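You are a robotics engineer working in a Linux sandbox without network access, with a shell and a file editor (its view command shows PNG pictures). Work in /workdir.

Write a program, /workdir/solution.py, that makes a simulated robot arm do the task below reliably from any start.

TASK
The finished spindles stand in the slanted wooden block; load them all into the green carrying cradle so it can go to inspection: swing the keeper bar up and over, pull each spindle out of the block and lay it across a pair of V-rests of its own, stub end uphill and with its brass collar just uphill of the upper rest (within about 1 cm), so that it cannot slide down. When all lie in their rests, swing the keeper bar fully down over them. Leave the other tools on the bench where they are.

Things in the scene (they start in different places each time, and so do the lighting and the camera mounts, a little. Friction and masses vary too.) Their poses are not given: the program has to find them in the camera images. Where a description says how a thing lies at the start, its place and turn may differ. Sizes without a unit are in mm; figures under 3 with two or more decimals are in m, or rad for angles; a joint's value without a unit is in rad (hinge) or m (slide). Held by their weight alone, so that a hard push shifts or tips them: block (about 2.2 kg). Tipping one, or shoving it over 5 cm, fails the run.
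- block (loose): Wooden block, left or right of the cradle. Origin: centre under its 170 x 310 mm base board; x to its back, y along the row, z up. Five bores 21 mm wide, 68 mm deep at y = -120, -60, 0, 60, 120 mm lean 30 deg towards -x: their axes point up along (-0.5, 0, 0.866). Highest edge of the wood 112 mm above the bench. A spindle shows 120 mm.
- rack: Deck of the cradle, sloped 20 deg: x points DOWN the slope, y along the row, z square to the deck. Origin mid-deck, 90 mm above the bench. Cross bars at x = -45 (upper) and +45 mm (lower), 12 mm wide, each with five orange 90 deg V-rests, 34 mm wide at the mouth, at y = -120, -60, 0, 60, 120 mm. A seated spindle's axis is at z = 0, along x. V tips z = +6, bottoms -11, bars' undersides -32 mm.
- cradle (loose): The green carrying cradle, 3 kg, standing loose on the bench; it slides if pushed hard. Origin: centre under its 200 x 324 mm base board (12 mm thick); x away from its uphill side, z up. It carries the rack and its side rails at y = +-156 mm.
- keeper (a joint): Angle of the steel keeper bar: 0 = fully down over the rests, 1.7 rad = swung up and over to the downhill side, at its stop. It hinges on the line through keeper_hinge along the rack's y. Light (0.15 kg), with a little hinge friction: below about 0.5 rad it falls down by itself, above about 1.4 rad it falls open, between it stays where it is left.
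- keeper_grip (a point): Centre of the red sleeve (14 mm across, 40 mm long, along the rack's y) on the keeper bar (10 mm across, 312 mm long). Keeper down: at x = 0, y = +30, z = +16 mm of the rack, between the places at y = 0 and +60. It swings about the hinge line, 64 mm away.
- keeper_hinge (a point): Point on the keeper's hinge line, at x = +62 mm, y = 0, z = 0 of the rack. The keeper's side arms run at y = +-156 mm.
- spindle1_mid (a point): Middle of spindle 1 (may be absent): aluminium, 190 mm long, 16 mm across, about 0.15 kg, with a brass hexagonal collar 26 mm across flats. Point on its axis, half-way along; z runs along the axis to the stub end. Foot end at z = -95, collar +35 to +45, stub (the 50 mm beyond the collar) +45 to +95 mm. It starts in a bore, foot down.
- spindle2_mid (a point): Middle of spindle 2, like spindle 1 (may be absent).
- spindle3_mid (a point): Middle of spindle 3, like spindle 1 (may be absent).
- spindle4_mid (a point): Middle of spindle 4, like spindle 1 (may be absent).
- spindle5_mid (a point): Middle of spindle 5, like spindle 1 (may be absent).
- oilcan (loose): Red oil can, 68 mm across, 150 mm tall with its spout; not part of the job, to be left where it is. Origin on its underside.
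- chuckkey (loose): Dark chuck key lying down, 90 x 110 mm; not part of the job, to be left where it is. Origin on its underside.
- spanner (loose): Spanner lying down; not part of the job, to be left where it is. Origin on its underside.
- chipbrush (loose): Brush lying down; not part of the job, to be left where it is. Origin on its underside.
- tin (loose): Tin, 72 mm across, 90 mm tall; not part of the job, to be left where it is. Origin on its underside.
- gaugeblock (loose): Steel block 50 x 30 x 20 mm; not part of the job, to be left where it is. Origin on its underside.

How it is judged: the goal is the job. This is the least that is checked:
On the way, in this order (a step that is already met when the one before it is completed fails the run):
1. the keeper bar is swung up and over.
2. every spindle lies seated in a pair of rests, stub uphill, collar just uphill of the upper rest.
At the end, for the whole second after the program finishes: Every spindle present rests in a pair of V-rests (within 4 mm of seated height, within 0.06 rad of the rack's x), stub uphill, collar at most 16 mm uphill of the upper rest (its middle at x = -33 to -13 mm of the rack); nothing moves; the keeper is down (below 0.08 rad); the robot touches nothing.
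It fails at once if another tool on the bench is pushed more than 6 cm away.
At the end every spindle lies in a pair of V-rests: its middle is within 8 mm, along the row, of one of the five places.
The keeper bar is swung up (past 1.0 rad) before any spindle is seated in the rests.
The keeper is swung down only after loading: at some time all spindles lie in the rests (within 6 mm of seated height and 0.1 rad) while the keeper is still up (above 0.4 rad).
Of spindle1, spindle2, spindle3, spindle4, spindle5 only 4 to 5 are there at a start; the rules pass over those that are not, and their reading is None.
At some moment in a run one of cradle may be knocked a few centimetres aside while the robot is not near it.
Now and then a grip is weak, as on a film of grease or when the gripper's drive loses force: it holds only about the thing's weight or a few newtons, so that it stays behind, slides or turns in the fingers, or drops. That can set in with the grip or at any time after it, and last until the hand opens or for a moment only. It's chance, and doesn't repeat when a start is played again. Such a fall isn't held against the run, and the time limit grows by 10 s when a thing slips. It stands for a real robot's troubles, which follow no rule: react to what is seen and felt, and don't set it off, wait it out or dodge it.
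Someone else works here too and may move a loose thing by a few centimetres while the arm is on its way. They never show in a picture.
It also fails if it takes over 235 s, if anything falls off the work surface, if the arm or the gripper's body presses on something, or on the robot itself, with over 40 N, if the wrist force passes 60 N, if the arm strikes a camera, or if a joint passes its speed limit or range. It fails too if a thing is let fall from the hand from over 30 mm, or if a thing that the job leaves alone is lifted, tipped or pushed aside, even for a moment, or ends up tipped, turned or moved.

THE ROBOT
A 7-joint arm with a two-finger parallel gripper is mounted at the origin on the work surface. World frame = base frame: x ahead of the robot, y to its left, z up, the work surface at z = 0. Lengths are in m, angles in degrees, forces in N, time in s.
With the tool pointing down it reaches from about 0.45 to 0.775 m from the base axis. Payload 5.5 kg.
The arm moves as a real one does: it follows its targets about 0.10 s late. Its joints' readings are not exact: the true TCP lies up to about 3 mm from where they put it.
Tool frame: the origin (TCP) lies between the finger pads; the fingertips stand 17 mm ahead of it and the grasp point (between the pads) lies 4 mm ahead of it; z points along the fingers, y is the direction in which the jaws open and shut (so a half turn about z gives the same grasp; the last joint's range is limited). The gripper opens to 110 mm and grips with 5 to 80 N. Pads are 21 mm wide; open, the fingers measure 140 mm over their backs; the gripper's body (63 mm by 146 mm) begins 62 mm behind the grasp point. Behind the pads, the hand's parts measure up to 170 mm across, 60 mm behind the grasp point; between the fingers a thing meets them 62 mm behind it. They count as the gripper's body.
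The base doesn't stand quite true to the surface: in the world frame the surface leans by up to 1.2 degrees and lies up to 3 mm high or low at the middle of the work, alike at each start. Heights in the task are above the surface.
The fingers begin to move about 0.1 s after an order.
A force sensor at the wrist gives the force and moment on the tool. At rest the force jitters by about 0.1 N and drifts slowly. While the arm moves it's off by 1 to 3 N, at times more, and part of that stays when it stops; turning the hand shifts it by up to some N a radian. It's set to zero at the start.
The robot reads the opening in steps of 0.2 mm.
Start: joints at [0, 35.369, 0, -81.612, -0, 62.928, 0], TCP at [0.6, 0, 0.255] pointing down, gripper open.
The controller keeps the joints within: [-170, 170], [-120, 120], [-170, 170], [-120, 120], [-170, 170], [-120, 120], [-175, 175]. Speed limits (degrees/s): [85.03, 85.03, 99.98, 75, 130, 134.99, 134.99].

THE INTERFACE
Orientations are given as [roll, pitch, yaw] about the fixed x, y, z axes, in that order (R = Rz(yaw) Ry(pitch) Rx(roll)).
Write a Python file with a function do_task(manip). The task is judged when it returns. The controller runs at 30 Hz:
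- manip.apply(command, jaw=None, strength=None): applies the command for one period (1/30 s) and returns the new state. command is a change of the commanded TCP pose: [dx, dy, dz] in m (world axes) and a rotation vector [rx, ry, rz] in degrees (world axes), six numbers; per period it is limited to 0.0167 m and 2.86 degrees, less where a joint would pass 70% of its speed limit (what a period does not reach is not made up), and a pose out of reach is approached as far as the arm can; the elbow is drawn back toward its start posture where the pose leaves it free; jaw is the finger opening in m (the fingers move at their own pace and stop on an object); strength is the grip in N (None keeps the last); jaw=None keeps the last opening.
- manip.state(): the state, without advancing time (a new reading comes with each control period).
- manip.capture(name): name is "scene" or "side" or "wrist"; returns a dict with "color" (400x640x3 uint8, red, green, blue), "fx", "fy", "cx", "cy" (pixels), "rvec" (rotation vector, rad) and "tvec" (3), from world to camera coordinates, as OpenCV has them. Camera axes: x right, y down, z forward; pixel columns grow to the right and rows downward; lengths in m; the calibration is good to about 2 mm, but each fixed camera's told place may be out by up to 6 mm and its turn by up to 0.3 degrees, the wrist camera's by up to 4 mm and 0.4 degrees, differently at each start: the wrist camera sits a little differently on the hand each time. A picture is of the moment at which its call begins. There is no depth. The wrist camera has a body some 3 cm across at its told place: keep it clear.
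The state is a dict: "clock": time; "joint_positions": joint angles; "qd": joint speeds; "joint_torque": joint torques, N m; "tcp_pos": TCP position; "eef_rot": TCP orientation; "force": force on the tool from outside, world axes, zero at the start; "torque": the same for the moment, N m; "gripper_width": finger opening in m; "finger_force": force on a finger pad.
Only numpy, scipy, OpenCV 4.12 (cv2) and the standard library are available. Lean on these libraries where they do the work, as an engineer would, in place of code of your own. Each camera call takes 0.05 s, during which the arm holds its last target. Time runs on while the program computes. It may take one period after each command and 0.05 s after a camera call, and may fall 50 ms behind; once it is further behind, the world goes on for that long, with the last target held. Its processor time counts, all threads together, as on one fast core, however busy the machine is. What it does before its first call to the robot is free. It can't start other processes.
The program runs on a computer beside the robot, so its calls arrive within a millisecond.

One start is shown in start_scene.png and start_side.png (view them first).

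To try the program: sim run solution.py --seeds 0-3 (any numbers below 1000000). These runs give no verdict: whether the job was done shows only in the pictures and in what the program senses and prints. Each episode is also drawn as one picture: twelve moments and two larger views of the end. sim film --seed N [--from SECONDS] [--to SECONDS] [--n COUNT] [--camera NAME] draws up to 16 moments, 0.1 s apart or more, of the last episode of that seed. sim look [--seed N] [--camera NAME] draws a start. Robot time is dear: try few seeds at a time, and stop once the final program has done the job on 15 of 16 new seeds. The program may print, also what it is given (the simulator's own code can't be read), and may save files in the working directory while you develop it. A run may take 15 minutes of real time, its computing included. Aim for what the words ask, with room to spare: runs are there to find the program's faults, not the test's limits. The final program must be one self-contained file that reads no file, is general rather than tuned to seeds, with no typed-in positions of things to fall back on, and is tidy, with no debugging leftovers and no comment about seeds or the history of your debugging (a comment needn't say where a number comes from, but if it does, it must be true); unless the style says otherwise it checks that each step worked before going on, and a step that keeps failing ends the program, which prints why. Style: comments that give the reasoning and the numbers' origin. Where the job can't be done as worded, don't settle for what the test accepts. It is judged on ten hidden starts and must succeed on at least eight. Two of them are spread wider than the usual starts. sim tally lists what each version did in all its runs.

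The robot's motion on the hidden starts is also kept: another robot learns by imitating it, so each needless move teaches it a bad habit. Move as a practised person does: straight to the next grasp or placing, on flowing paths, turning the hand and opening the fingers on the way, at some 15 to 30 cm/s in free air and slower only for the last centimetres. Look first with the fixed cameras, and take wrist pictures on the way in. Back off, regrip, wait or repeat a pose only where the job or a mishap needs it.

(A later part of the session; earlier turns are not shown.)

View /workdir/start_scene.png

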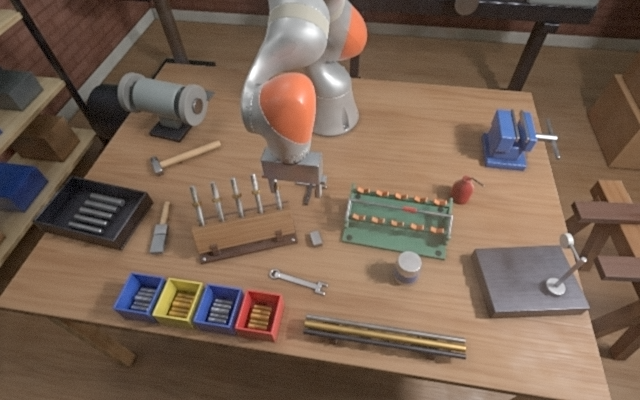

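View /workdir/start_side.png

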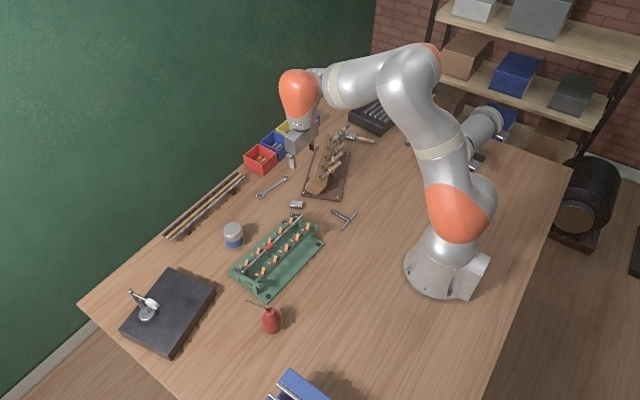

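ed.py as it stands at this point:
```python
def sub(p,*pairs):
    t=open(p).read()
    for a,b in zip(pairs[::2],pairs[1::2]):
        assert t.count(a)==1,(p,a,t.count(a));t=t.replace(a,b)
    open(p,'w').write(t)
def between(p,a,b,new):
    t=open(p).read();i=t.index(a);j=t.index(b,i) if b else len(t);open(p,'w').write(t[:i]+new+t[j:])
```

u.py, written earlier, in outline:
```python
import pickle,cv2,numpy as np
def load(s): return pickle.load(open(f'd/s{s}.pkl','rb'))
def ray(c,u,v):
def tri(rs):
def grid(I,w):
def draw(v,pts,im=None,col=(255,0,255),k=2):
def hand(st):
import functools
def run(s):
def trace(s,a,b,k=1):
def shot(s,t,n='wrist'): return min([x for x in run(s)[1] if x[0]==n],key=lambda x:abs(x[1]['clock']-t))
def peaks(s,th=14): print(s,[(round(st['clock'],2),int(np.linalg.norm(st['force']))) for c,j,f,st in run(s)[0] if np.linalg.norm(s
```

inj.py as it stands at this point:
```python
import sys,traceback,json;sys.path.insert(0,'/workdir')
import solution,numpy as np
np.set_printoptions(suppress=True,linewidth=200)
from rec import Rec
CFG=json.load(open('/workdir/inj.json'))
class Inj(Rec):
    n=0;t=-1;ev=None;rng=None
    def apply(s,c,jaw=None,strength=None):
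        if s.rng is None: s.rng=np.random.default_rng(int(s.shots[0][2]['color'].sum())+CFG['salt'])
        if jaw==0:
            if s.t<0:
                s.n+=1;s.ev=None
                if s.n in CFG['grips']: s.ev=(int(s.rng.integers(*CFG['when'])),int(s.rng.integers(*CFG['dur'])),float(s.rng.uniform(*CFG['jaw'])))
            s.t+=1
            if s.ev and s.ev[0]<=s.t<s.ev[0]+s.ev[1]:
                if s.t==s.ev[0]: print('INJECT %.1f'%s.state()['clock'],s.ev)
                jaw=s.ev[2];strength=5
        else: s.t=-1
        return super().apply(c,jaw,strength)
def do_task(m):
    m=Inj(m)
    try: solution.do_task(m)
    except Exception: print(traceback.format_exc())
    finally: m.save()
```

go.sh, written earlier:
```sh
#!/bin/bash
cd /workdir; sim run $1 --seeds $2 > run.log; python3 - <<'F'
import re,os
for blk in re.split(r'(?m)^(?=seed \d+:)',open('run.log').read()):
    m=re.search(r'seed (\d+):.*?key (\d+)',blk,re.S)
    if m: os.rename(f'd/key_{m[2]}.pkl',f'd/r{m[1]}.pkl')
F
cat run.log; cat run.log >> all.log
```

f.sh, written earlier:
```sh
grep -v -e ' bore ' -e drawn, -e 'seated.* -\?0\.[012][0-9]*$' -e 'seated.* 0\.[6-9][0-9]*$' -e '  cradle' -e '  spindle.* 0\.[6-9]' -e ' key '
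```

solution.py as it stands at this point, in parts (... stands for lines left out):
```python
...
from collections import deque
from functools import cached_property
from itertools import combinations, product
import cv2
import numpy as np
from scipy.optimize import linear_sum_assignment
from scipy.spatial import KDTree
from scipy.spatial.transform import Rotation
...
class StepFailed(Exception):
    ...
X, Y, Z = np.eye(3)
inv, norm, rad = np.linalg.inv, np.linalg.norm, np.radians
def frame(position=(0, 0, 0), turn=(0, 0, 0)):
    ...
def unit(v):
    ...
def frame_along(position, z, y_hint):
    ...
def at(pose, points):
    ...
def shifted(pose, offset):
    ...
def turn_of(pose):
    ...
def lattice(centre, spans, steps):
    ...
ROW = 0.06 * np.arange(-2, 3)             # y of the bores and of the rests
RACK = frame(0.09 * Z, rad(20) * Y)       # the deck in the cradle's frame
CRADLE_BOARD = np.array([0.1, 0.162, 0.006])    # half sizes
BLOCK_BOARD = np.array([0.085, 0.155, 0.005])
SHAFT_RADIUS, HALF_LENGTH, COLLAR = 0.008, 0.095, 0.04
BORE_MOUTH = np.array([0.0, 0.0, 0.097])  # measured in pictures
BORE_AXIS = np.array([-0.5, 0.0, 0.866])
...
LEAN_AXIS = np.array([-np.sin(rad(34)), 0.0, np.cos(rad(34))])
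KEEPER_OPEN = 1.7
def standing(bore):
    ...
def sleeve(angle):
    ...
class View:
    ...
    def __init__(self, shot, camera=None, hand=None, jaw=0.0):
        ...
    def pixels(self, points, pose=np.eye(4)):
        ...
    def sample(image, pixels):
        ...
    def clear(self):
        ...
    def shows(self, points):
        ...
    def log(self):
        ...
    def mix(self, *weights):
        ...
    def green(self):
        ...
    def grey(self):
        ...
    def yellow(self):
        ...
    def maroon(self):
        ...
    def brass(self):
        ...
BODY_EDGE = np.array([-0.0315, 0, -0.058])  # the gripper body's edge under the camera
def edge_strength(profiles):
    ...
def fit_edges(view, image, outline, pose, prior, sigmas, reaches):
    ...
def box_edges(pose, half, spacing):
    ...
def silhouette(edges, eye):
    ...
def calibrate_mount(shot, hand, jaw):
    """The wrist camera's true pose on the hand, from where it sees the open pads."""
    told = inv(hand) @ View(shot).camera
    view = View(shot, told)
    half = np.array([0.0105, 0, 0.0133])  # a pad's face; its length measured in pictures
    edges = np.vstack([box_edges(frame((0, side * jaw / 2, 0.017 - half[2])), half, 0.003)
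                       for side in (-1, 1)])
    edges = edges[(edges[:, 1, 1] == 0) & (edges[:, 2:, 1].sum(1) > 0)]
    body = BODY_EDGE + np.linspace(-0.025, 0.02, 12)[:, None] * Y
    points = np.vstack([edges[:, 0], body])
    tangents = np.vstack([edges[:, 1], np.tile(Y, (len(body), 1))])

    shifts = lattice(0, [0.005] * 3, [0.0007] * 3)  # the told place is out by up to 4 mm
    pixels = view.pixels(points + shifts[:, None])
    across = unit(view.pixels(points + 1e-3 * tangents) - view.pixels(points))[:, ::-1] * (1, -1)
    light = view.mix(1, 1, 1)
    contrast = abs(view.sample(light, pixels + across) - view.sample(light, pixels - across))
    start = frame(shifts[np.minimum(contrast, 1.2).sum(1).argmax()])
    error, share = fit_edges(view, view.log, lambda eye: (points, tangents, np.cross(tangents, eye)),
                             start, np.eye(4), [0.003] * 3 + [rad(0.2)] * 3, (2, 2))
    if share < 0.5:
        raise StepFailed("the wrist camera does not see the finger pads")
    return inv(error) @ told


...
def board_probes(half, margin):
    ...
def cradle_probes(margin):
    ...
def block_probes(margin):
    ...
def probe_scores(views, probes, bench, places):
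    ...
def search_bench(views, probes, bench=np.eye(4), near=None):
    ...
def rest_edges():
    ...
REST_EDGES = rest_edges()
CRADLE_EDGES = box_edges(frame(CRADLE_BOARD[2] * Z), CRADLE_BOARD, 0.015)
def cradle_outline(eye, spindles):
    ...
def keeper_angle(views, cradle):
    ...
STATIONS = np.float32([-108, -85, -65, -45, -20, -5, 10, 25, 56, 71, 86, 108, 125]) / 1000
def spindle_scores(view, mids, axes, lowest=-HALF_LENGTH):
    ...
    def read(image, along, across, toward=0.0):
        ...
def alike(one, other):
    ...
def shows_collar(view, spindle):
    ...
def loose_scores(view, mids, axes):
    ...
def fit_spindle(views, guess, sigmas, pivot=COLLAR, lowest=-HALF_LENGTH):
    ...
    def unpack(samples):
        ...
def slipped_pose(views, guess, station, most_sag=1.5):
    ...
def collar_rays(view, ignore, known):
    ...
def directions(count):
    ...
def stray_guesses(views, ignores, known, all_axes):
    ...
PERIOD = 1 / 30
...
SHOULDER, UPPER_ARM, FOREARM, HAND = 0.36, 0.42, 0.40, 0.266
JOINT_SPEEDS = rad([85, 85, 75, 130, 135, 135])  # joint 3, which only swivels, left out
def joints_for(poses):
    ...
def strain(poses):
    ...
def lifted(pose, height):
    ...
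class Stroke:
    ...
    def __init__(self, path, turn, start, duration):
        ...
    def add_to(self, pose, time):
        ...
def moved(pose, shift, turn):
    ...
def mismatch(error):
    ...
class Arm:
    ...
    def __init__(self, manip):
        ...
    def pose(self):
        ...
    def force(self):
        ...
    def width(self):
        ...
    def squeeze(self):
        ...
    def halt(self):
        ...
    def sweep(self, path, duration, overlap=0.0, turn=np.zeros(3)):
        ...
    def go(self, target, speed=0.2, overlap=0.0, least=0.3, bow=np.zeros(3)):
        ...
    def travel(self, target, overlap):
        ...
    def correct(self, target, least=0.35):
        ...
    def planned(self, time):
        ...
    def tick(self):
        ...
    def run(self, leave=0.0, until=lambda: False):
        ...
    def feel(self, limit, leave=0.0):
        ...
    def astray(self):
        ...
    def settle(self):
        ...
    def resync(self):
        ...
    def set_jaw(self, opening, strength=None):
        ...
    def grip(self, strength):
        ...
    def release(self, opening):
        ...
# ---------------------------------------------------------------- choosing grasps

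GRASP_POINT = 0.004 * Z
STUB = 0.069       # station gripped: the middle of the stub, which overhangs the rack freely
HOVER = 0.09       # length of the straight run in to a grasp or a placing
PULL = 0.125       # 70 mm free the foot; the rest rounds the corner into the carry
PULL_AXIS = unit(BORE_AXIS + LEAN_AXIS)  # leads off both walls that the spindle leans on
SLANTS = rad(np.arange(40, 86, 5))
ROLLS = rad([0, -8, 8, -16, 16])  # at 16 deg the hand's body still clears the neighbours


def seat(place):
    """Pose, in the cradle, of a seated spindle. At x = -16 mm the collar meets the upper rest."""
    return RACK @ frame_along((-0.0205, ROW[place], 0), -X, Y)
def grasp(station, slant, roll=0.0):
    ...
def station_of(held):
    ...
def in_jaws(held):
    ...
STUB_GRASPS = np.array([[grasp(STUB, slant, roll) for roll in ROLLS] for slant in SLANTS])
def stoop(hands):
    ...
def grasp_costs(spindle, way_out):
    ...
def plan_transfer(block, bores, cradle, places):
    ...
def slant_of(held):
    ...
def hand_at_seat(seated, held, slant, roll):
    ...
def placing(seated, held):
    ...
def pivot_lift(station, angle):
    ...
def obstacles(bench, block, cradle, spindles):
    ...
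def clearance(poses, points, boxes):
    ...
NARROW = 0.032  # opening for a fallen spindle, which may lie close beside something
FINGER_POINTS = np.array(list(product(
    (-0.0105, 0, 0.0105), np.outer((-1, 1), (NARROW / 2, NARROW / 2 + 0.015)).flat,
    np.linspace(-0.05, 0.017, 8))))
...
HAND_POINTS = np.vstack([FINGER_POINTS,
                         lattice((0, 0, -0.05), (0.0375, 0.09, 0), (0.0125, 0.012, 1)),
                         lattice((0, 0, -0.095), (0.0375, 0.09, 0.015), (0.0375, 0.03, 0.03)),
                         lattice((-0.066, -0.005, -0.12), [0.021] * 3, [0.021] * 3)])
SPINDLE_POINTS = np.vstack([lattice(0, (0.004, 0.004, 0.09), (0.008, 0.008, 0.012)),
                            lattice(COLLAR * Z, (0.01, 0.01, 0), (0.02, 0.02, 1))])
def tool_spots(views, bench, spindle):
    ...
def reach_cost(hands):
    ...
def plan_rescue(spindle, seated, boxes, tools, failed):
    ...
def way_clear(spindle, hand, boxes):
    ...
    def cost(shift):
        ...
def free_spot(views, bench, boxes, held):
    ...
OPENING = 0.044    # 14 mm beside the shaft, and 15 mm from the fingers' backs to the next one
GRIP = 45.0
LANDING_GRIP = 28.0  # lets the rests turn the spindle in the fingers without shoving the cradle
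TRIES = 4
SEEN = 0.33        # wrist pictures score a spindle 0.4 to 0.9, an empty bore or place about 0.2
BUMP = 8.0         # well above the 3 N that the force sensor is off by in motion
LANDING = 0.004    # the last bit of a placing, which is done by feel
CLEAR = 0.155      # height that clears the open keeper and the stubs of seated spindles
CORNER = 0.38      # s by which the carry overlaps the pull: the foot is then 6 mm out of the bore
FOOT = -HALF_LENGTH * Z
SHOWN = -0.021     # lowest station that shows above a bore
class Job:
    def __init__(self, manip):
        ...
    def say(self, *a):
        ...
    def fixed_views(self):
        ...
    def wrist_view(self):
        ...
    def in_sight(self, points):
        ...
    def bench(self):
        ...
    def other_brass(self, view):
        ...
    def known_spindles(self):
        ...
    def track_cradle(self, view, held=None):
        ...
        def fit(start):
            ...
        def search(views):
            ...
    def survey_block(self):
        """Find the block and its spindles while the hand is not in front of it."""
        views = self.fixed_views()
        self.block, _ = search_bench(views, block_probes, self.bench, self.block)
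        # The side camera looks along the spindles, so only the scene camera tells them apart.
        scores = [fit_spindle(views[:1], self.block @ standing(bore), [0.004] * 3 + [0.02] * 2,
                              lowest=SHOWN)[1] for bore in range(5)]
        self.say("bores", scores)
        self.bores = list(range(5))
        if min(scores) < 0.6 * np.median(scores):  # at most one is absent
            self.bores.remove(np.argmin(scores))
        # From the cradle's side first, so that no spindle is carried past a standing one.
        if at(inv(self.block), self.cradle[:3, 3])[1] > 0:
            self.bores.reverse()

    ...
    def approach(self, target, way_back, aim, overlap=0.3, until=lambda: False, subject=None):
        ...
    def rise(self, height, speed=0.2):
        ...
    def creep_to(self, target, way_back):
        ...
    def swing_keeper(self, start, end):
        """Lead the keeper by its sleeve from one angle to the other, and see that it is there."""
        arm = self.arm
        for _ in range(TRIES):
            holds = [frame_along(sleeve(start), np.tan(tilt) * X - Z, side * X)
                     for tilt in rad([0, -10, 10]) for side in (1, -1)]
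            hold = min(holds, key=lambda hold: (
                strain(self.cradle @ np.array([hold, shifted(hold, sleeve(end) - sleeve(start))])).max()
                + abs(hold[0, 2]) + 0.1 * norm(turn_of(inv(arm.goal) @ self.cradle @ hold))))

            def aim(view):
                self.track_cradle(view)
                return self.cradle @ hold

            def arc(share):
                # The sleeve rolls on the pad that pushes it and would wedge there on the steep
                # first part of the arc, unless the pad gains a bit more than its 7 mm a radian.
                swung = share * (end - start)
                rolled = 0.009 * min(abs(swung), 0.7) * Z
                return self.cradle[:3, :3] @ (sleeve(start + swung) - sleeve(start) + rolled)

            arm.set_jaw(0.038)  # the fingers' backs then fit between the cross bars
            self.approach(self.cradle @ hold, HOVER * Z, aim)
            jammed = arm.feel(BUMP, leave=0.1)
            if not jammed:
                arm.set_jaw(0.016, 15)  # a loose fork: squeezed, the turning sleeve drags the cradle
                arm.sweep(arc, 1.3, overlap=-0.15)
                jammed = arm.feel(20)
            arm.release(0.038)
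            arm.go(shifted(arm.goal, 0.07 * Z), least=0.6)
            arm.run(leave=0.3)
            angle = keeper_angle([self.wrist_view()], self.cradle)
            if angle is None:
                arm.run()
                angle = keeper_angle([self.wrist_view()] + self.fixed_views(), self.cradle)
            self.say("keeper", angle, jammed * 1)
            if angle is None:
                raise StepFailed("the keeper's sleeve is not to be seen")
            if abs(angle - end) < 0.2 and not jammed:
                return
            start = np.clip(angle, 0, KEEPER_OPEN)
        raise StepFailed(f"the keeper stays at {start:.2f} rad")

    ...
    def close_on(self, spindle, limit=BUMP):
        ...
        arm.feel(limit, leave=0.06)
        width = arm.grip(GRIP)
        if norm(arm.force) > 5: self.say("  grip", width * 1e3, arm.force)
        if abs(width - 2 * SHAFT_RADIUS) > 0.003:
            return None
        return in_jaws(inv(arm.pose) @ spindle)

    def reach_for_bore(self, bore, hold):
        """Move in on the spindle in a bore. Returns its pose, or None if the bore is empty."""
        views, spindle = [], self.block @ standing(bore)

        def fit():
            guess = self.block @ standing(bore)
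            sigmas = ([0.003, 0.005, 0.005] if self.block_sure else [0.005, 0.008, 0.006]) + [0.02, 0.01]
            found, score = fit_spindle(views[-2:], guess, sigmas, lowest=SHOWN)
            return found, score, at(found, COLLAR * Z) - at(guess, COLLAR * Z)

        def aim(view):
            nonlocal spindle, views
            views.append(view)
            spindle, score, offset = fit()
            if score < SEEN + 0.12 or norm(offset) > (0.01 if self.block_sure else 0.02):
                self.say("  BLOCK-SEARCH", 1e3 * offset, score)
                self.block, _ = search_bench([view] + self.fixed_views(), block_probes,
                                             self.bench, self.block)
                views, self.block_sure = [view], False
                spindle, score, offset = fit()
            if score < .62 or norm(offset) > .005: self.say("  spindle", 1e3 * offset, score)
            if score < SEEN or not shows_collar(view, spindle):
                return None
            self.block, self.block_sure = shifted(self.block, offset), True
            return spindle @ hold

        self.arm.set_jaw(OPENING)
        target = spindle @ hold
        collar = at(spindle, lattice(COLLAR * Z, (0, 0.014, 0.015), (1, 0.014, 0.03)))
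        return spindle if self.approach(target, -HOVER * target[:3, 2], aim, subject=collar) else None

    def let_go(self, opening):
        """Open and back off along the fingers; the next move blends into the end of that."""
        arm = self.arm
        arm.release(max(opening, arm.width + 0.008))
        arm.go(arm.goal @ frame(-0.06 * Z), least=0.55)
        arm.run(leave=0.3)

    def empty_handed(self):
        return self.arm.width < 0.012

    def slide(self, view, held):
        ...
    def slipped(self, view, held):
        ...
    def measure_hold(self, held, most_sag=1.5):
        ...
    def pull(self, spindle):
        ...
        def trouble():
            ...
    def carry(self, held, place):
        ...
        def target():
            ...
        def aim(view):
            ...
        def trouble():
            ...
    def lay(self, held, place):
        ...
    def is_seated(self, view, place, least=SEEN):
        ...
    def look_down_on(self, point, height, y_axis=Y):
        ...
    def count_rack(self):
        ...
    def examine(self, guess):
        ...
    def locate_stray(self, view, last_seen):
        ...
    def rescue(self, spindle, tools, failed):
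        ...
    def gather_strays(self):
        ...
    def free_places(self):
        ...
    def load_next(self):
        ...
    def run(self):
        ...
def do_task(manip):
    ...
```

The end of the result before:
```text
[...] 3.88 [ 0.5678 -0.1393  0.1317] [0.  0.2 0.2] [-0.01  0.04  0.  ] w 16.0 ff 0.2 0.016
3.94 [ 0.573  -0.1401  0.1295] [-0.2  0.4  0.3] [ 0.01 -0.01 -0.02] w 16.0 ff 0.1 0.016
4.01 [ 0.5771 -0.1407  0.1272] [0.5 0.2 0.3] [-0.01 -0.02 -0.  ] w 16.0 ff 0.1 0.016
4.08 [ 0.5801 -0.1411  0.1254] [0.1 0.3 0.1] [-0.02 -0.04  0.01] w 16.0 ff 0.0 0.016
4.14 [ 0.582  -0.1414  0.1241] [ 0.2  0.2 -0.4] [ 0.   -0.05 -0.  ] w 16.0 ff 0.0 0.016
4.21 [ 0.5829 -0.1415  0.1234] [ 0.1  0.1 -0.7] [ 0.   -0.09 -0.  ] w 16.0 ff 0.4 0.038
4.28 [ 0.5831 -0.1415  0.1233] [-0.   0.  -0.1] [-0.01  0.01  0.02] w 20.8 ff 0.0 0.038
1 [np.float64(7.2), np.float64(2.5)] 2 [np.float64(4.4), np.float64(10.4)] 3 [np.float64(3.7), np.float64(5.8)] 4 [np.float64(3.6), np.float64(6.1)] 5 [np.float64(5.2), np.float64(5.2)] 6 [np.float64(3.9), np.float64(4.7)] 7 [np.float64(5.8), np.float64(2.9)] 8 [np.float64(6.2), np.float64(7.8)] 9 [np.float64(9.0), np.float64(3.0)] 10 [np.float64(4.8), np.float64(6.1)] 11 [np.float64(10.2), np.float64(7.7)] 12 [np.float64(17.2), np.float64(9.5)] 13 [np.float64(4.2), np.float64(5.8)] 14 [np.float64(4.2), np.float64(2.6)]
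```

```bash
cd /workdir; python3 - <<'E'
from ed import *
J='src/g_job.py'
sub(J,'unless the pad gains a bit more than its 7 mm a radian.','unless the pad gains well over its 7 mm a radian.','0.009 * min(abs(swung), 0.7)','0.014 * min(abs(swung), 0.8)','frame_along(sleeve(start), np.tan','frame_along(sleeve(start) - 0.003 * Z, np.tan')
E
cat src/*.py > solution.py; ./go.sh dev.py 15-26 | sh f.sh | grep -v -e ' lay .* 1 \[ \?-\?[0-2]' -e CRADLE-SEARCH
```

```text
seed 15: ran (47.61 s, 0.76 s of it while the program computed)
  peaks (forces smoothed over 0.04 s; joint_speed as a share of its limit): {'wrist_N': 11.07, 'joint_speed': 0.58}; upsets: ['cradle knocked at 26.5 s']
  printed:
    4.7 keeper 1.7 0
    4.8 bores [0.51 0.54 0.58 0.54 0.51]
    6.5   spindle [-4.15 -4.5  -2.53] 0.49
    7.1   spindle [4.8  0.21 4.52] 0.55
    11.6   seated [ 0.94 -0.56 -4.76] [ 0.11 -0.31  0.  ] 0.54
    17.1   held -0.23 0.36 | [ 1.07  8.46 -0.08] 0.43
    17.7   held -0.26 0.42 | [ 0.51  2.31 -0.01] 0.44
    18.7   seated [ 2.91 -0.22 -3.07] [ 0.11 -0.15  0.  ] 0.45
    20.7   spindle [-1.81 -1.65 -1.34] 0.57
    24.2   held -0.13 0.41 | [-0.19 20.59  0.04] 0.41
    25.8   seated [ 1.22 -0.33 -1.89] [ 0.06  0.07 -0.  ] 0.51
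    27.8   spindle [-1.27 -1.12 -1.34] 0.55
    31.3   held 0.48 0.33 | [ 1.   11.27 -0.1 ] 0.39
    31.9   held -0.2 0.42 | [-0.26 17.33  0.04] 0.39
    33.2   seated [ 1.32 -0.02 -3.24] [-0.06 -0.22 -0.  ] 0.44
    35.2   spindle [-1.49 -1.97 -1.79] 0.59
    39.1   held 0.03 0.39 | [ 0.25  0.12 -0.  ] 0.38
    40.8   seated [ 1.94 -0.79 -2.27] [ 0.03  0.51 -0.  ] 0.49
    45.5 keeper -0.04 0
    Loaded 5 spindles and closed the keeper.
seed 16: ran (41.89 s, 0.61 s of it while the program computed)
  peaks (forces smoothed over 0.04 s; joint_speed as a share of its limit): {'wrist_N': 5.09, 'joint_speed': 0.58}; upsets: ['cradle was moved 20 mm at 0.9 s']
  printed:
    4.3 keeper 1.68 0
    4.4 bores [0.71 0.71 0.02 0.78 0.69]
    26.7 lay 3 [70. -8.  0.] 0 [-3.4  -0.15 -0.02]
    39.9 keeper -0.03 0
    Loaded 4 spindles and closed the keeper.
seed 17: ran (42.75 s, 0.7 s of it while the program computed)
  peaks (forces smoothed over 0.04 s; joint_speed as a share of its limit): {'wrist_N': 6.9, 'joint_speed': 0.58}; upsets: ['cradle knocked at 18.0 s']
  printed:
    4.6 keeper 1.7 0
    4.7 bores [0.49 0.04 0.53 0.51 0.5 ]
    The spindle slipped on the way.
    17.0 slip 15.25 15.55 [ 0.04 -0.12 -0.23]
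    17.4   MEASURED 71.41 59.29 43.08 0.67 45.0
    The spindle slipped on the way.
    24.6 slip 20.31 15.55 [-0.34 -1.64  0.77]
    25.0   MEASURED 71.53 66.47 62.71 0.65 44.95
    40.7 keeper -0.04 0
    Loaded 4 spindles and closed the keeper.
seed 18: ran (44.19 s, 0.64 s of it while the program computed)
  peaks (forces smoothed over 0.04 s; joint_speed as a share of its limit): {'wrist_N': 7.13, 'joint_speed': 0.58}; upsets: ['cradle was moved 35 mm at 1.6 s', 'cradle knocked at 18.8 s']
  printed:
    4.8 keeper 1.73 0
    4.9 bores [0.57 0.59 0.16 0.6  0.63]
    6.4   spindle [-2.22 -3.87 -0.89] 0.59
    9.7   held 0.16 0.6 | [-0.54  5.28  0.02] 0.66
    42.2 keeper -0.03 0
    Loaded 4 spindles and closed the keeper.
seed 19: ran (43.94 s, 0.64 s of it while the program computed)
  peaks (forces smoothed over 0.04 s; joint_speed as a share of its limit): {'wrist_N': 7.72, 'joint_speed': 0.58}; upsets: ['cradle knocked at 7.3 s']
  printed:
    4.8 keeper 1.7 0
    4.9 bores [0.41 0.4  0.5  0.56 0.04]
    11.0 RE-AIM 54.37 0
    15.7   spindle [-0.64 -0.25 -1.66] 0.56
    23.7   spindle [ 0.26 -1.19  2.66] 0.57
    31.6   spindle [ 1.03 -0.7   4.11] 0.58
    41.9 keeper -0.04 0
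    Loaded 4 spindles and closed the keeper.
seed 20: ran (45.13 s, 0.57 s of it while the program computed)
  peaks (forces smoothed over 0.04 s; joint_speed as a share of its limit): {'wrist_N': 6.39, 'joint_speed': 0.58}; upsets: ['cradle was moved 26 mm at 0.8 s']
  printed:
    4.2 keeper 1.71 0
    4.3 bores [0.55 0.58 0.08 0.58 0.52]
    5.3   spindle [-3.39 -0.85  4.31] 0.53
    The spindle slipped or stuck while being drawn.
    7.1   MEASURED 74.14 54.69 55.95 0.6 8.13
    7.1 drawn -0.64
    20.4 lay 3 [ 70.01 -16.     0.  ] 1 [-3.01  0.13 -0.01]
    20.4   seated [-1.09 -0.17 -4.29] [ 0.13 -0.04  0.  ] 0.58
    38.5   seated [ 2.15 -0.33 -0.52] [-0.02  0.02  0.  ] 0.59
    43.1 keeper -0.04 0
    Loaded 4 spindles and closed the keeper.
seed 21: ran (53.31 s, 0.62 s of it while the program computed)
  peaks (forces smoothed over 0.04 s; joint_speed as a share of its limit): {'wrist_N': 6.05, 'joint_speed': 0.55}; upsets: ['cradle knocked at 30.3 s']
  printed:
    4.4 keeper 1.7 0
    4.5 bores [0.46 0.46 0.49 0.47 0.49]
    51.3 keeper -0.05 0
    Loaded 5 spindles and closed the keeper.
seed 22: ran (59.37 s, 0.62 s of it while the program computed)
  peaks (forces smoothed over 0.04 s; joint_speed as a share of its limit): {'wrist_N': 6.46, 'joint_speed': 0.58}
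  printed:
    4.7 keeper 1.72 0
    4.8 bores [0.5  0.54 0.54 0.51 0.48]
    57.3 keeper -0.04 0
    Loaded 5 spindles and closed the keeper.
seed 23: ran (42.81 s, 0.62 s of it while the program computed)
  peaks (forces smoothed over 0.04 s; joint_speed as a share of its limit): {'wrist_N': 6.33, 'joint_speed': 0.58}; upsets: ['cradle was moved 27 mm at 0.8 s', 'cradle knocked at 30.5 s']
  printed:
    4.5 keeper 1.69 0
    4.6 bores [0.05 0.47 0.48 0.44 0.41]
    40.8 keeper -0.06 0
    Loaded 4 spindles and closed the keeper.
seed 24: ran (50.4 s, 0.65 s of it while the program computed)
  peaks (forces smoothed over 0.04 s; joint_speed as a share of its limit): {'wrist_N': 6.14, 'joint_speed': 0.58}; upsets: ['cradle was moved 35 mm at 1.3 s', 'cradle knocked at 37.4 s']
  printed:
    4.9 keeper 1.7 0
    5.0 bores [0.58 0.55 0.52 0.55 0.53]
    48.4 keeper -0.03 0
    Loaded 5 spindles and closed the keeper.
seed 25: ran (49.47 s, 0.63 s of it while the program computed)
  peaks (forces smoothed over 0.04 s; joint_speed as a share of its limit): {'wrist_N': 5.65, 'joint_speed': 0.58}
  printed:
    4.8 keeper 1.71 0
    5.0 bores [0.71 0.71 0.75 0.78 0.77]
    The spindle slipped on the way.
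    23.8 slip 20.45 15.55 [ 0.22 -0.48 -0.23]
    24.2   MEASURED 73.08 70.79 59.41 0.7 44.9
    47.5 keeper -0.04 0
    Loaded 5 spindles and closed the keeper.
seed 26: ran (44.34 s, 0.62 s of it while the program computed)
  peaks (forces smoothed over 0.04 s; joint_speed as a share of its limit): {'wrist_N': 8.65, 'joint_speed': 0.58}; upsets: ['cradle knocked at 14.0 s']
  printed:
    4.7 keeper 1.69 0
    4.8 bores [0.69 0.56 0.08 0.49 0.51]
    6.1   spindle [-2.78 -3.66  3.57] 0.46
    The spindle slipped or stuck while being drawn.
    7.7   MEASURED 73.28 75.22 55.62 0.75 3.62
    7.7 drawn 0.14
    The spindle slipped on the way.
    16.2 slip 18.09 15.55 [-0.3  -1.62 -0.57]
    16.6   MEASURED 72.17 60.32 63.05 0.7 45.0
    22.4   spindle [-1.09 -5.05 -0.62] 0.58
    36.1   held 0.01 0.44 | [ 0.4  -0.04  0.  ] 0.44
    42.3 keeper -0.03 0
    Loaded 4 spindles and closed the keeper.
12 run
```

```bash
cd /workdir; cat > ends.py <<'E'
from u import *
import re
F=re.findall(r'seed (\d+) drawn, picture: (\S+)',open('run.log').read())
I=[]
for s,f in F:
    im=cv2.imread(f)[675:];im=np.hstack([cv2.resize(im[:,:600],(350,270),interpolation=3),cv2.resize(im[110:380,180:420],(240,270))]);cv2.putText(im,s,(5,260),0,.8,(255,255,0),2);I.append(im)
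cv2.imwrite('m.png',grid(I,3))
E
python3 ends.py; python3 - <<'E'
from u import *
L=run(21)[0];t=np.array([x[3]['clock'] for x in L]);p=np.array([x[3]['tcp_pos'] for x in L]);v=np.linalg.norm(np.diff(p,axis=0),axis=1)/np.diff(t)
print([(round(a,1),round(b,3)) for a,b in zip(t.tolist(),np.diff(t).tolist()) if b>.04 and a<23],t[0])
im=np.full((400,1700,3),255,np.uint8)
for y in(0,.15,.3):cv2.line(im,(0,int(390-y*1000)),(1700,int(390-y*1000)),(200,200,200))
cv2.polylines(im,[np.c_[t[1:]*75,390-v*1000].astype(np.int32)],False,(0,0,0))
W=np.hstack([cv2.resize(shot(*a)[2]['color'][:,:,::-1],(425,266),interpolation=3) for a in((15,6.4),(15,7.05),(26,6.05),(15,33.1))])
cv2.imwrite('m2.png',np.vstack([im,W]))
E
```

View /workdir/m.png

View /workdir/m2.png

```text
[(1.4, 0.083), (2.0, 0.083), (4.4, 0.183), (6.4, 0.083), (6.9, 0.083), (8.1, 0.083), (10.7, 0.083), (11.2, 0.083), (12.3, 0.083), (15.0, 0.083), (15.6, 0.083), (16.8, 0.083), (19.4, 0.083), (19.9, 0.083), (20.9, 0.083)] 0.3833
```

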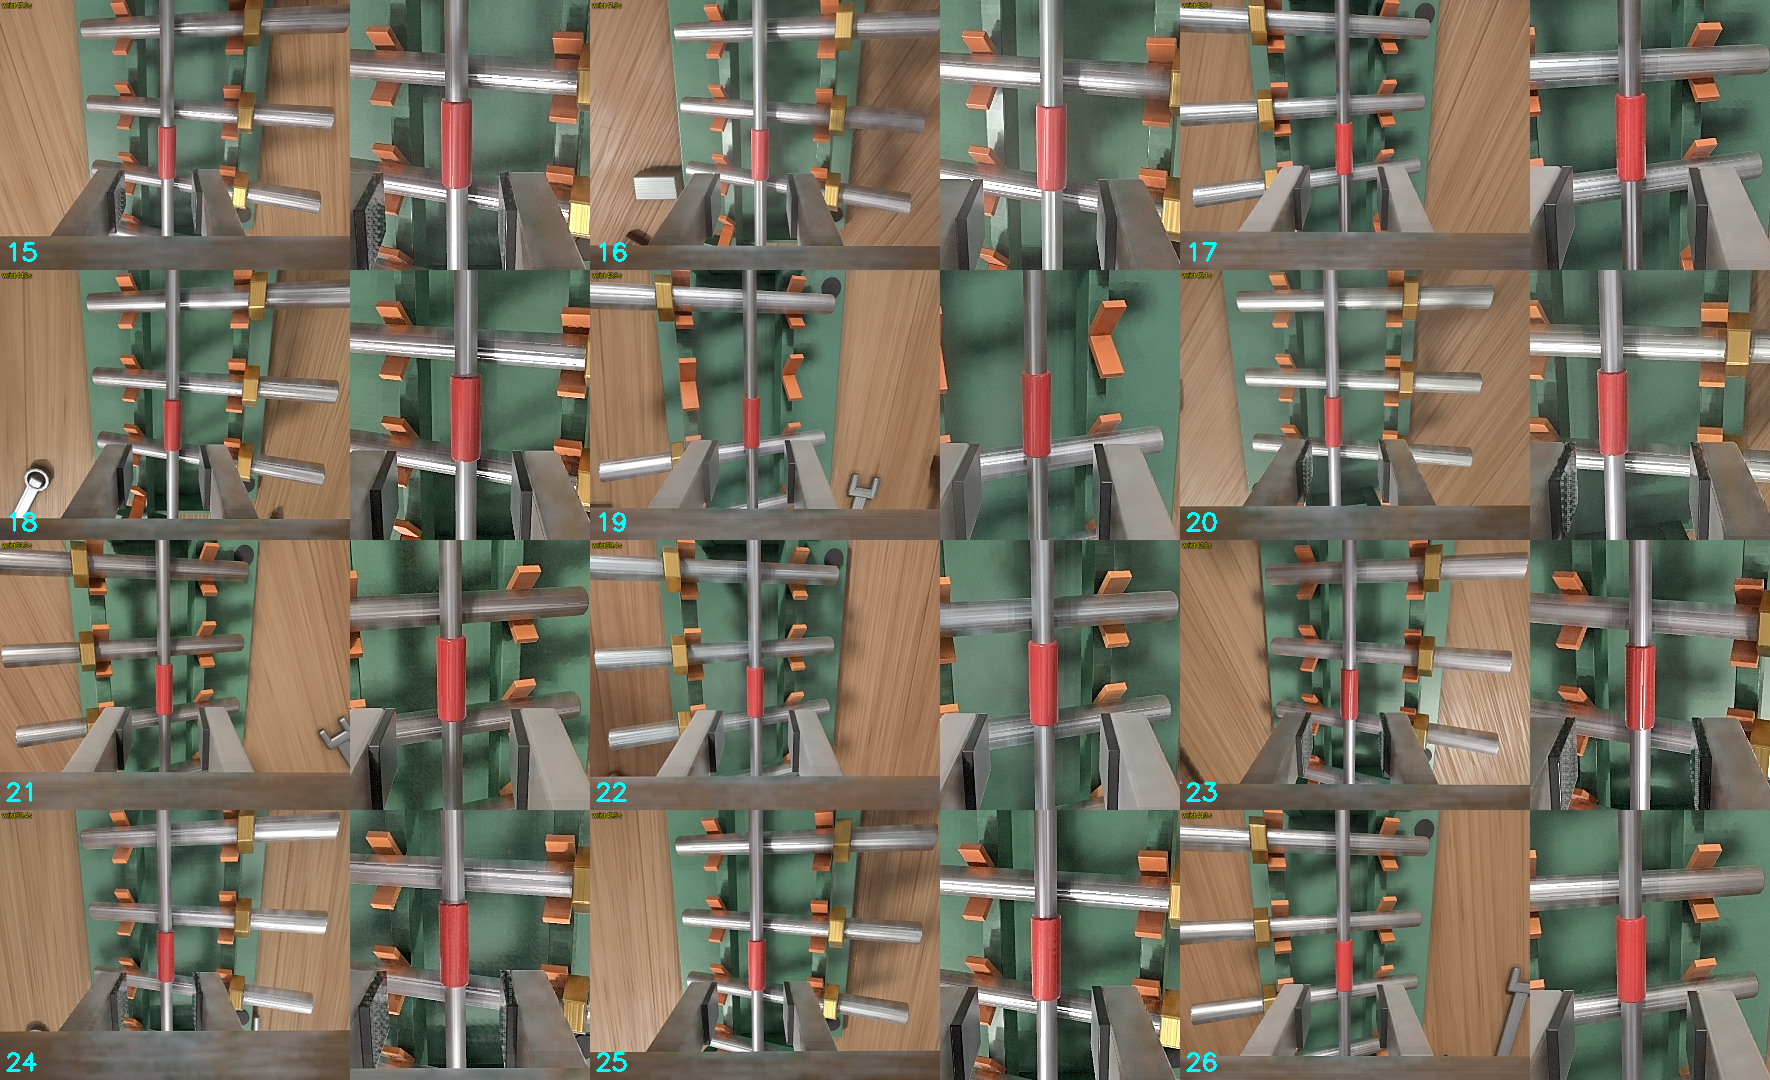

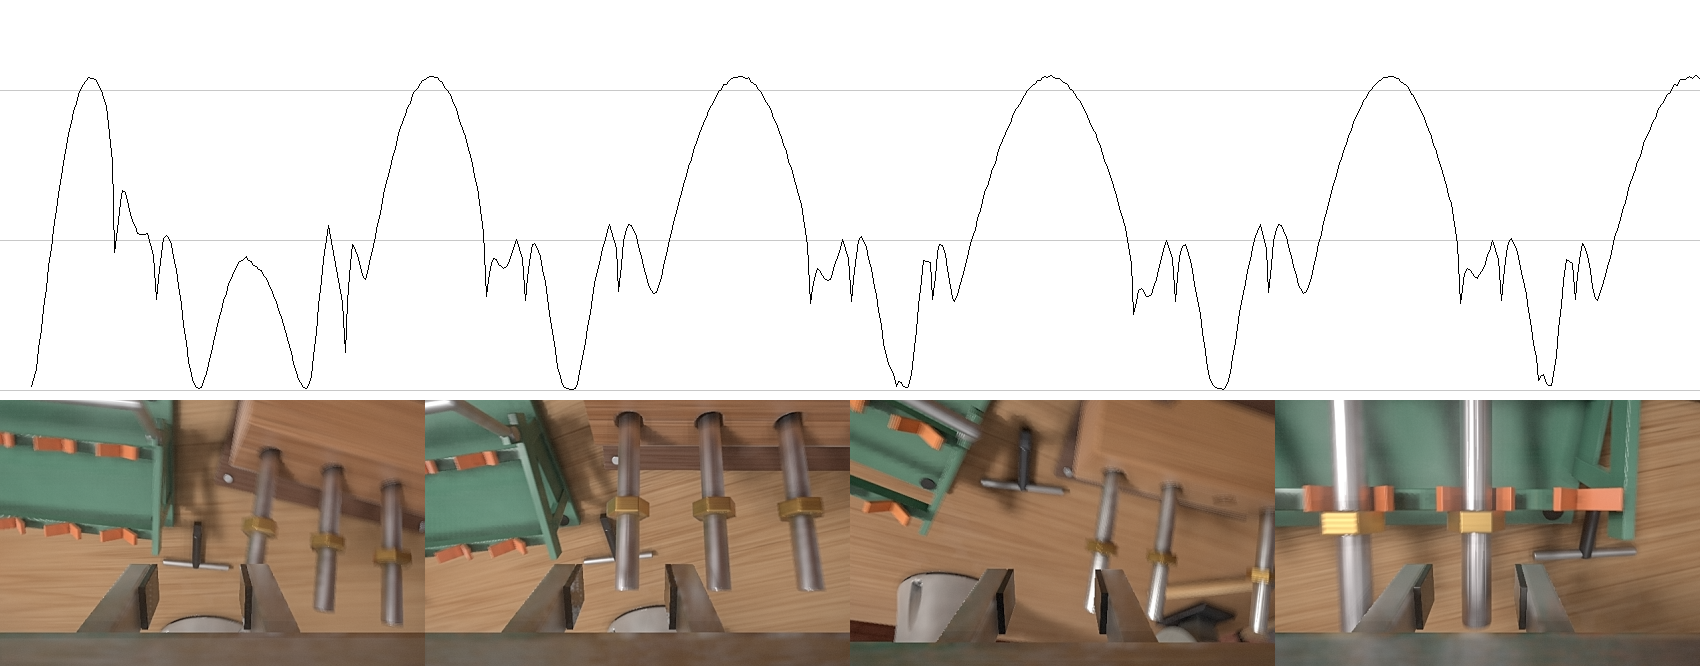

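```bash
cd /workdir; python3 - <<'E'
from ed import *
J='src/g_job.py'
between(J,'    def reach_for_bore','    def let_go','''    def reach_for_bore(self, bore, hold):
        """Move in on the spindle in a bore. Returns its pose, or None if the bore is empty."""
        views, spindle, misses = [], self.block @ standing(bore), 0

        def fit():
            guess = self.block @ standing(bore)
            shift = [0.003, 0.005, 0.005] if self.block_sure else [0.005, 0.008, 0.006]
            found, score = fit_spindle(views[-2:], guess, shift + [0.02, 0.01], lowest=SHOWN)
            good = score > SEEN and shows_collar(views[-1], found)
            return found, good, at(found, COLLAR * Z) - at(guess, COLLAR * Z)

        def aim(view):
            nonlocal spindle, views, misses
            first = not views and not misses
            views.append(view)
            found, good, offset = fit()
            if not good or norm(offset) > (0.01 if self.block_sure else 0.02):
                self.say("  BLOCK-SEARCH", 1e3 * offset, good * 1)
                self.block, _ = search_bench([view] + self.fixed_views(), block_probes,
                                             self.bench, self.block)  # it may have been moved
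                views, self.block_sure = [view], False
                found, good, offset = fit()
            if not good:
                # The first picture may be blurred by the motion, so it cannot prove a bore empty.
                views, misses = [], misses + 1
                return self.block @ standing(bore) @ hold if first else None
            spindle, self.block, self.block_sure = found, shifted(self.block, offset), True
            return spindle @ hold

        self.arm.set_jaw(OPENING)
        target = spindle @ hold
        collar = at(spindle, lattice(COLLAR * Z, (0, 0.014, 0.015), (1, 0.014, 0.03)))
        arrived = self.approach(target, -HOVER * target[:3, 2], aim, subject=collar)
        return spindle if arrived else None

''')
sub(J,'if abs(angle - end) < 0.2 and not jammed:','if (angle > 1.55 if end > 1 else angle < 0.06) and not jammed:','min(scores) < 0.6 * np','min(scores) < 0.55 * np')
sub('src/f_plan.py','np.arange(40, 86, 5)','np.arange(30, 86, 5)')
sub('src/b_view.py','''    if share < 0.5:
        raise StepFailed("the wrist camera does not see the finger pads")
    return inv(error) @ told''','''    return inv(error) @ told if share > 0.5 else told''')
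E
cat > inj2.py <<'E'
import sys;sys.path.insert(0,'/workdir')
import inj,solution,numpy as np
from solution import *
class I2(inj.Inj):
    def state(s):
        st=dict(s.m.state())
        if s.ev and st['gripper_width']>.0125 and s.t<s.ev[0]+s.ev[1]+5 and s.t>=s.ev[0]: st['finger_force']=45.
        return st
inj.Inj=I2
old=Job.load_next;rng=np.random.default_rng(3)
def ln(self):
    if self.taken in(1,3,4):
        a=rng.uniform(0,6.3)+self.block[0,3]*1e3;d=rng.uniform(.015,.04);self.block=self.block@frame((d*np.cos(a),d*np.sin(a),0),rng.uniform(-.08,.08)*Z);print('BELIEF',round(d*np.cos(a),3),round(d*np.sin(a),3))
    old(self)
Job.load_next=ln
do_task=inj.do_task
E
echo '{"salt":2,"grips":[1,3],"when":[36,80],"dur":[3,6],"jaw":[0.0159,0.0160]}' > inj.json
cat src/*.py > solution.py; ./go.sh inj2.py 27-30 | sh f.sh
```

```text
seed 27: ran (57.33 s, 1.28 s of it while the program computed)
  peaks (forces smoothed over 0.04 s; joint_speed as a share of its limit): {'wrist_N': 7.25, 'joint_speed': 0.58}; upsets: ['cradle was moved 32 mm at 0.9 s']
  printed:
    1.8   CRADLE-SEARCH 0.18 0.55 0.55
    4.8 keeper 1.7 0
    4.9 bores [0.55 0.63 0.67 0.02 0.59]
    INJECT 9.2 (53, 4, 0.01594826231086484)
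    10.1   held 0.04 0.62 | [ 0.08  8.79 -0.01] 0.68
    11.9 lay 0 [70. -8.  5.] 1 [ 2.48 -0.38 -0.3 ]
    BELIEF 0.003 0.021
    14.2   BLOCK-SEARCH [ -1.82 -14.47  -1.79] 0
    18.0   held 0.79 0.62 | [ 0.08 -1.7   0.  ] 0.68
    20.0 lay 1 [75. -8. 10.] 1 [-0.    0.   -0.18]
    INJECT 25.6 (72, 5, 0.015983709242608026)
    25.9   held 0.7 0.42 | [-0.2  17.29  0.03] 0.57
    25.9   doubt 0.09 0.06
    26.5   held -4.36 0.39 | [-0.24 33.94  0.07] 0.57
    26.5   doubt 0.03 0.24
    The spindle slipped on the way.
    26.5 slip 44.99 15.11 [-0.54  0.41 -5.22]
    26.9   MEASURED 91.77 28.12 76.13 0.6 44.99
    28.1   held 2.48 0.43 | [-0.46 -0.38 -0.  ] 0.44
    30.8 lay 2 [88.12  0.   60.  ] 1 [ 1.23  0.   -0.21]
    A spindle has not reached its rests; looking for it.
    32.1 SIGHTED [ 443.8  -157.74   93.13] [-0.95  0.17  0.27]
    34.5   closer [ 443.85 -158.14   97.77] [-0.93  0.17  0.34] 0.76
    34.8   rescue 69.0 90.0 1 [-19.15  37.33 105.48  -3.43  56.63  -6.2 ] 13
    40.9 lay 2 [90.  0.  0.] 1 [-2.35 -0.08 -0.02]
    BELIEF 0.013 -0.011
    44.3   BLOCK-SEARCH [-7.47  5.74  8.99] 1
    50.6 lay 4 [85.  0. 25.] 1 [-2.68  0.1  -0.18]
    55.2 keeper -0.04 0
    Loaded 4 spindles and closed the keeper.
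seed 28: ran (54.78 s, 0.9 s of it while the program computed)
  peaks (forces smoothed over 0.04 s; joint_speed as a share of its limit): {'wrist_N': 8.09, 'joint_speed': 0.58}; upsets: ['cradle knocked at 39.8 s']
  printed:
    4.9 keeper 1.7 0
    5.0 bores [0.49 0.56 0.55 0.53 0.47]
    INJECT 9.2 (46, 4, 0.01597460221312185)
    10.6   held -1.76 0.56 | [ 0.16 12.77 -0.02] 0.69
    10.7   doubt 0.06 0.27
    The spindle slipped on the way.
    10.7 slip 45.0 15.33 [-1.14  2.75 -2.34]
    11.1   MEASURED 72.39 47.24 35.62 0.72 45.0
    13.5 lay 4 [52.24  8.    5.  ] 1 [ 0.15  0.01 -0.19]
    BELIEF 0.018 -0.01
    16.0   BLOCK-SEARCH [-8.71 12.78  4.7 ] 1
    21.2 lay 2 [60.01  0.    0.  ] 1 [1.53 0.16 0.09]
    INJECT 25.8 (45, 5, 0.0159105086200518)
    27.5   held 1.39 0.44 | [ 0.13 12.36 -0.01] 0.57
    27.6   doubt 0.03 0.16
    The spindle slipped on the way.
    27.6 slip 45.0 15.33 [-0.33  2.7  -1.79]
    27.9   MEASURED 71.14 46.4 35.21 0.63 45.0
    30.4 lay 3 [56.4  8.  10. ] 1 [ 1.61  0.3  -0.32]
    BELIEF -0.016 0.008
    33.0   BLOCK-SEARCH [ 9.39 -9.89 -8.6 ] 1
    38.7 lay 1 [60.  0.  0.] 1 [ 0.51  0.06 -0.07]
    BELIEF -0.014 0.013
    41.0   BLOCK-SEARCH [  7.55 -10.87  -2.78] 1
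    45.2   CRADLE-SEARCH 0.07 0.23 0.23
    45.8   CRADLE-SEARCH 0.47 0.49 0.49
    45.8 RE-AIM 11.71 0
    47.9 lay 0 [60.01  0.    0.  ] 1 [ 0.33 -0.1  -0.06]
    52.5 keeper -0.02 0
    Loaded 5 spindles and closed the keeper.
seed 29: ran (52.8 s, 0.82 s of it while the program computed)
  peaks (forces smoothed over 0.04 s; joint_speed as a share of its limit): {'wrist_N': 28.4, 'joint_speed': 0.58}; upsets: ['cradle knocked at 43.5 s']
  printed:
    4.8 keeper 1.71 0
    4.9 bores [0.63 0.57 0.58 0.56 0.51]
    INJECT 9.0 (46, 5, 0.015957063086878578)
    The spindle slipped on the way.
    9.6 slip 47.36 15.99 [-19.77  -6.92  36.19]
    10.0   MEASURED 77.46 35.04 62.72 0.6 45.0
    11.1   CRADLE-SEARCH 0.27 0.32 0.32
    13.4 lay 4 [60.04  0.   25.  ] 1 [ 2.32  0.08 -0.26]
    BELIEF -0.021 0.001
    15.5   BLOCK-SEARCH [ 15.26  -4.61 -13.93] 1
    20.9 lay 3 [65.01  0.    0.  ] 1 [ 1.21 -0.17  0.1 ]
    INJECT 25.2 (36, 4, 0.01596008653415521)
    The spindle slipped on the way.
    25.7 slip 21.0 15.55 [-0.53 -0.97 -1.5 ]
    26.1   MEASURED 72.11 53.72 64.72 0.77 44.96
    29.6 lay 2 [63.72  8.   10.  ] 1 [ 4.32  0.2  -0.49]
    BELIEF -0.008 0.015
    31.7   BLOCK-SEARCH [  2.76 -16.85  -2.68] 1
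    37.2 lay 1 [70.01  0.    0.  ] 1 [ 0.75 -0.1   0.05]
    BELIEF 0.016 -0.011
    39.3   BLOCK-SEARCH [-8.96 15.71 11.23] 1
    43.9   CRADLE-SEARCH 0.02 0.42 0.42
    43.9 RE-AIM 36.13 0
    46.1 lay 0 [70.01  0.    0.  ] 1 [-1.73 -0.08 -0.05]
    50.6 keeper -0.05 0
    Loaded 5 spindles and closed the keeper.
seed 30: ran (59.6 s, 1.55 s of it while the program computed)
  peaks (forces smoothed over 0.04 s; joint_speed as a share of its limit): {'wrist_N': 7.64, 'joint_speed': 0.59}
  printed:
    4.8 keeper 1.7 0
    4.9 bores [0.77 0.73 0.79 0.07 0.74]
    INJECT 9.0 (44, 5, 0.015978234694566242)
    10.6   held 9.74 0.22 | [-0.12 57.15  0.07] 0.34
    The spindle slipped on the way.
    10.6 slip 44.98 14.89 [-1.18  4.26 -2.7 ]
    10.9   MEASURED 88.69 -4.63 82.38 0.31 44.97
    11.5   held 1.97 0.39 | [-0.27 -0.3  -0.  ] 0.39
    12.0   held -0.89 0.36 | [ 0.27  0.22 -0.  ] 0.36
    14.5 lay 4 [35.37  0.   40.  ] 0 [-3.4   0.08 -0.09]
    14.6   seated [ 2.02 -0.25 -4.51] [ 0.02 -0.41  0.  ] 0.4
    A spindle has not reached its rests; looking for it.
    16.4 SIGHTED [671.22 315.3   15.74] [-0.95  0.31 -0.04]
    19.0   closer [659.97 303.54  64.33] [-0.84  0.04  0.54] 0.67
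    19.3   rescue 69.0 60.0 1 [26.4  56.94 66.02  1.66 59.61 28.36] 84
    22.6   shift [-0.05  0.    0.03]
    The spindle slipped on the way.
    24.6 slip 20.35 15.55 [ 0.54  0.7  -0.85]
    25.0   MEASURED 70.42 49.76 43.09 0.66 45.0
    27.0 lay 4 [49.76  0.    0.  ] 1 [ 0.27 -0.13 -0.07]
    BELIEF 0.003 -0.021
    30.3   BLOCK-SEARCH [-1.85 21.1   0.36] 1
    INJECT 32.9 (44, 4, 0.01591105058807087)
    34.7   held -1.05 0.64 | [-0.2   8.07  0.01] 0.7
    36.2 lay 3 [60.01  0.    0.  ] 1 [ 2.2  -0.14  0.05]
    44.5 lay 2 [60.01  0.    0.  ] 1 [ 3.13 -0.17  0.34]
    BELIEF 0.0 0.017
    47.0   BLOCK-SEARCH [  0.19 -17.03   0.76] 1
    52.9 lay 1 [65.01  0.    0.  ] 1 [ 0.2  -0.   -0.04]
    57.4 keeper -0.03 0
    Loaded 4 spindles and closed the keeper.
4 run
```

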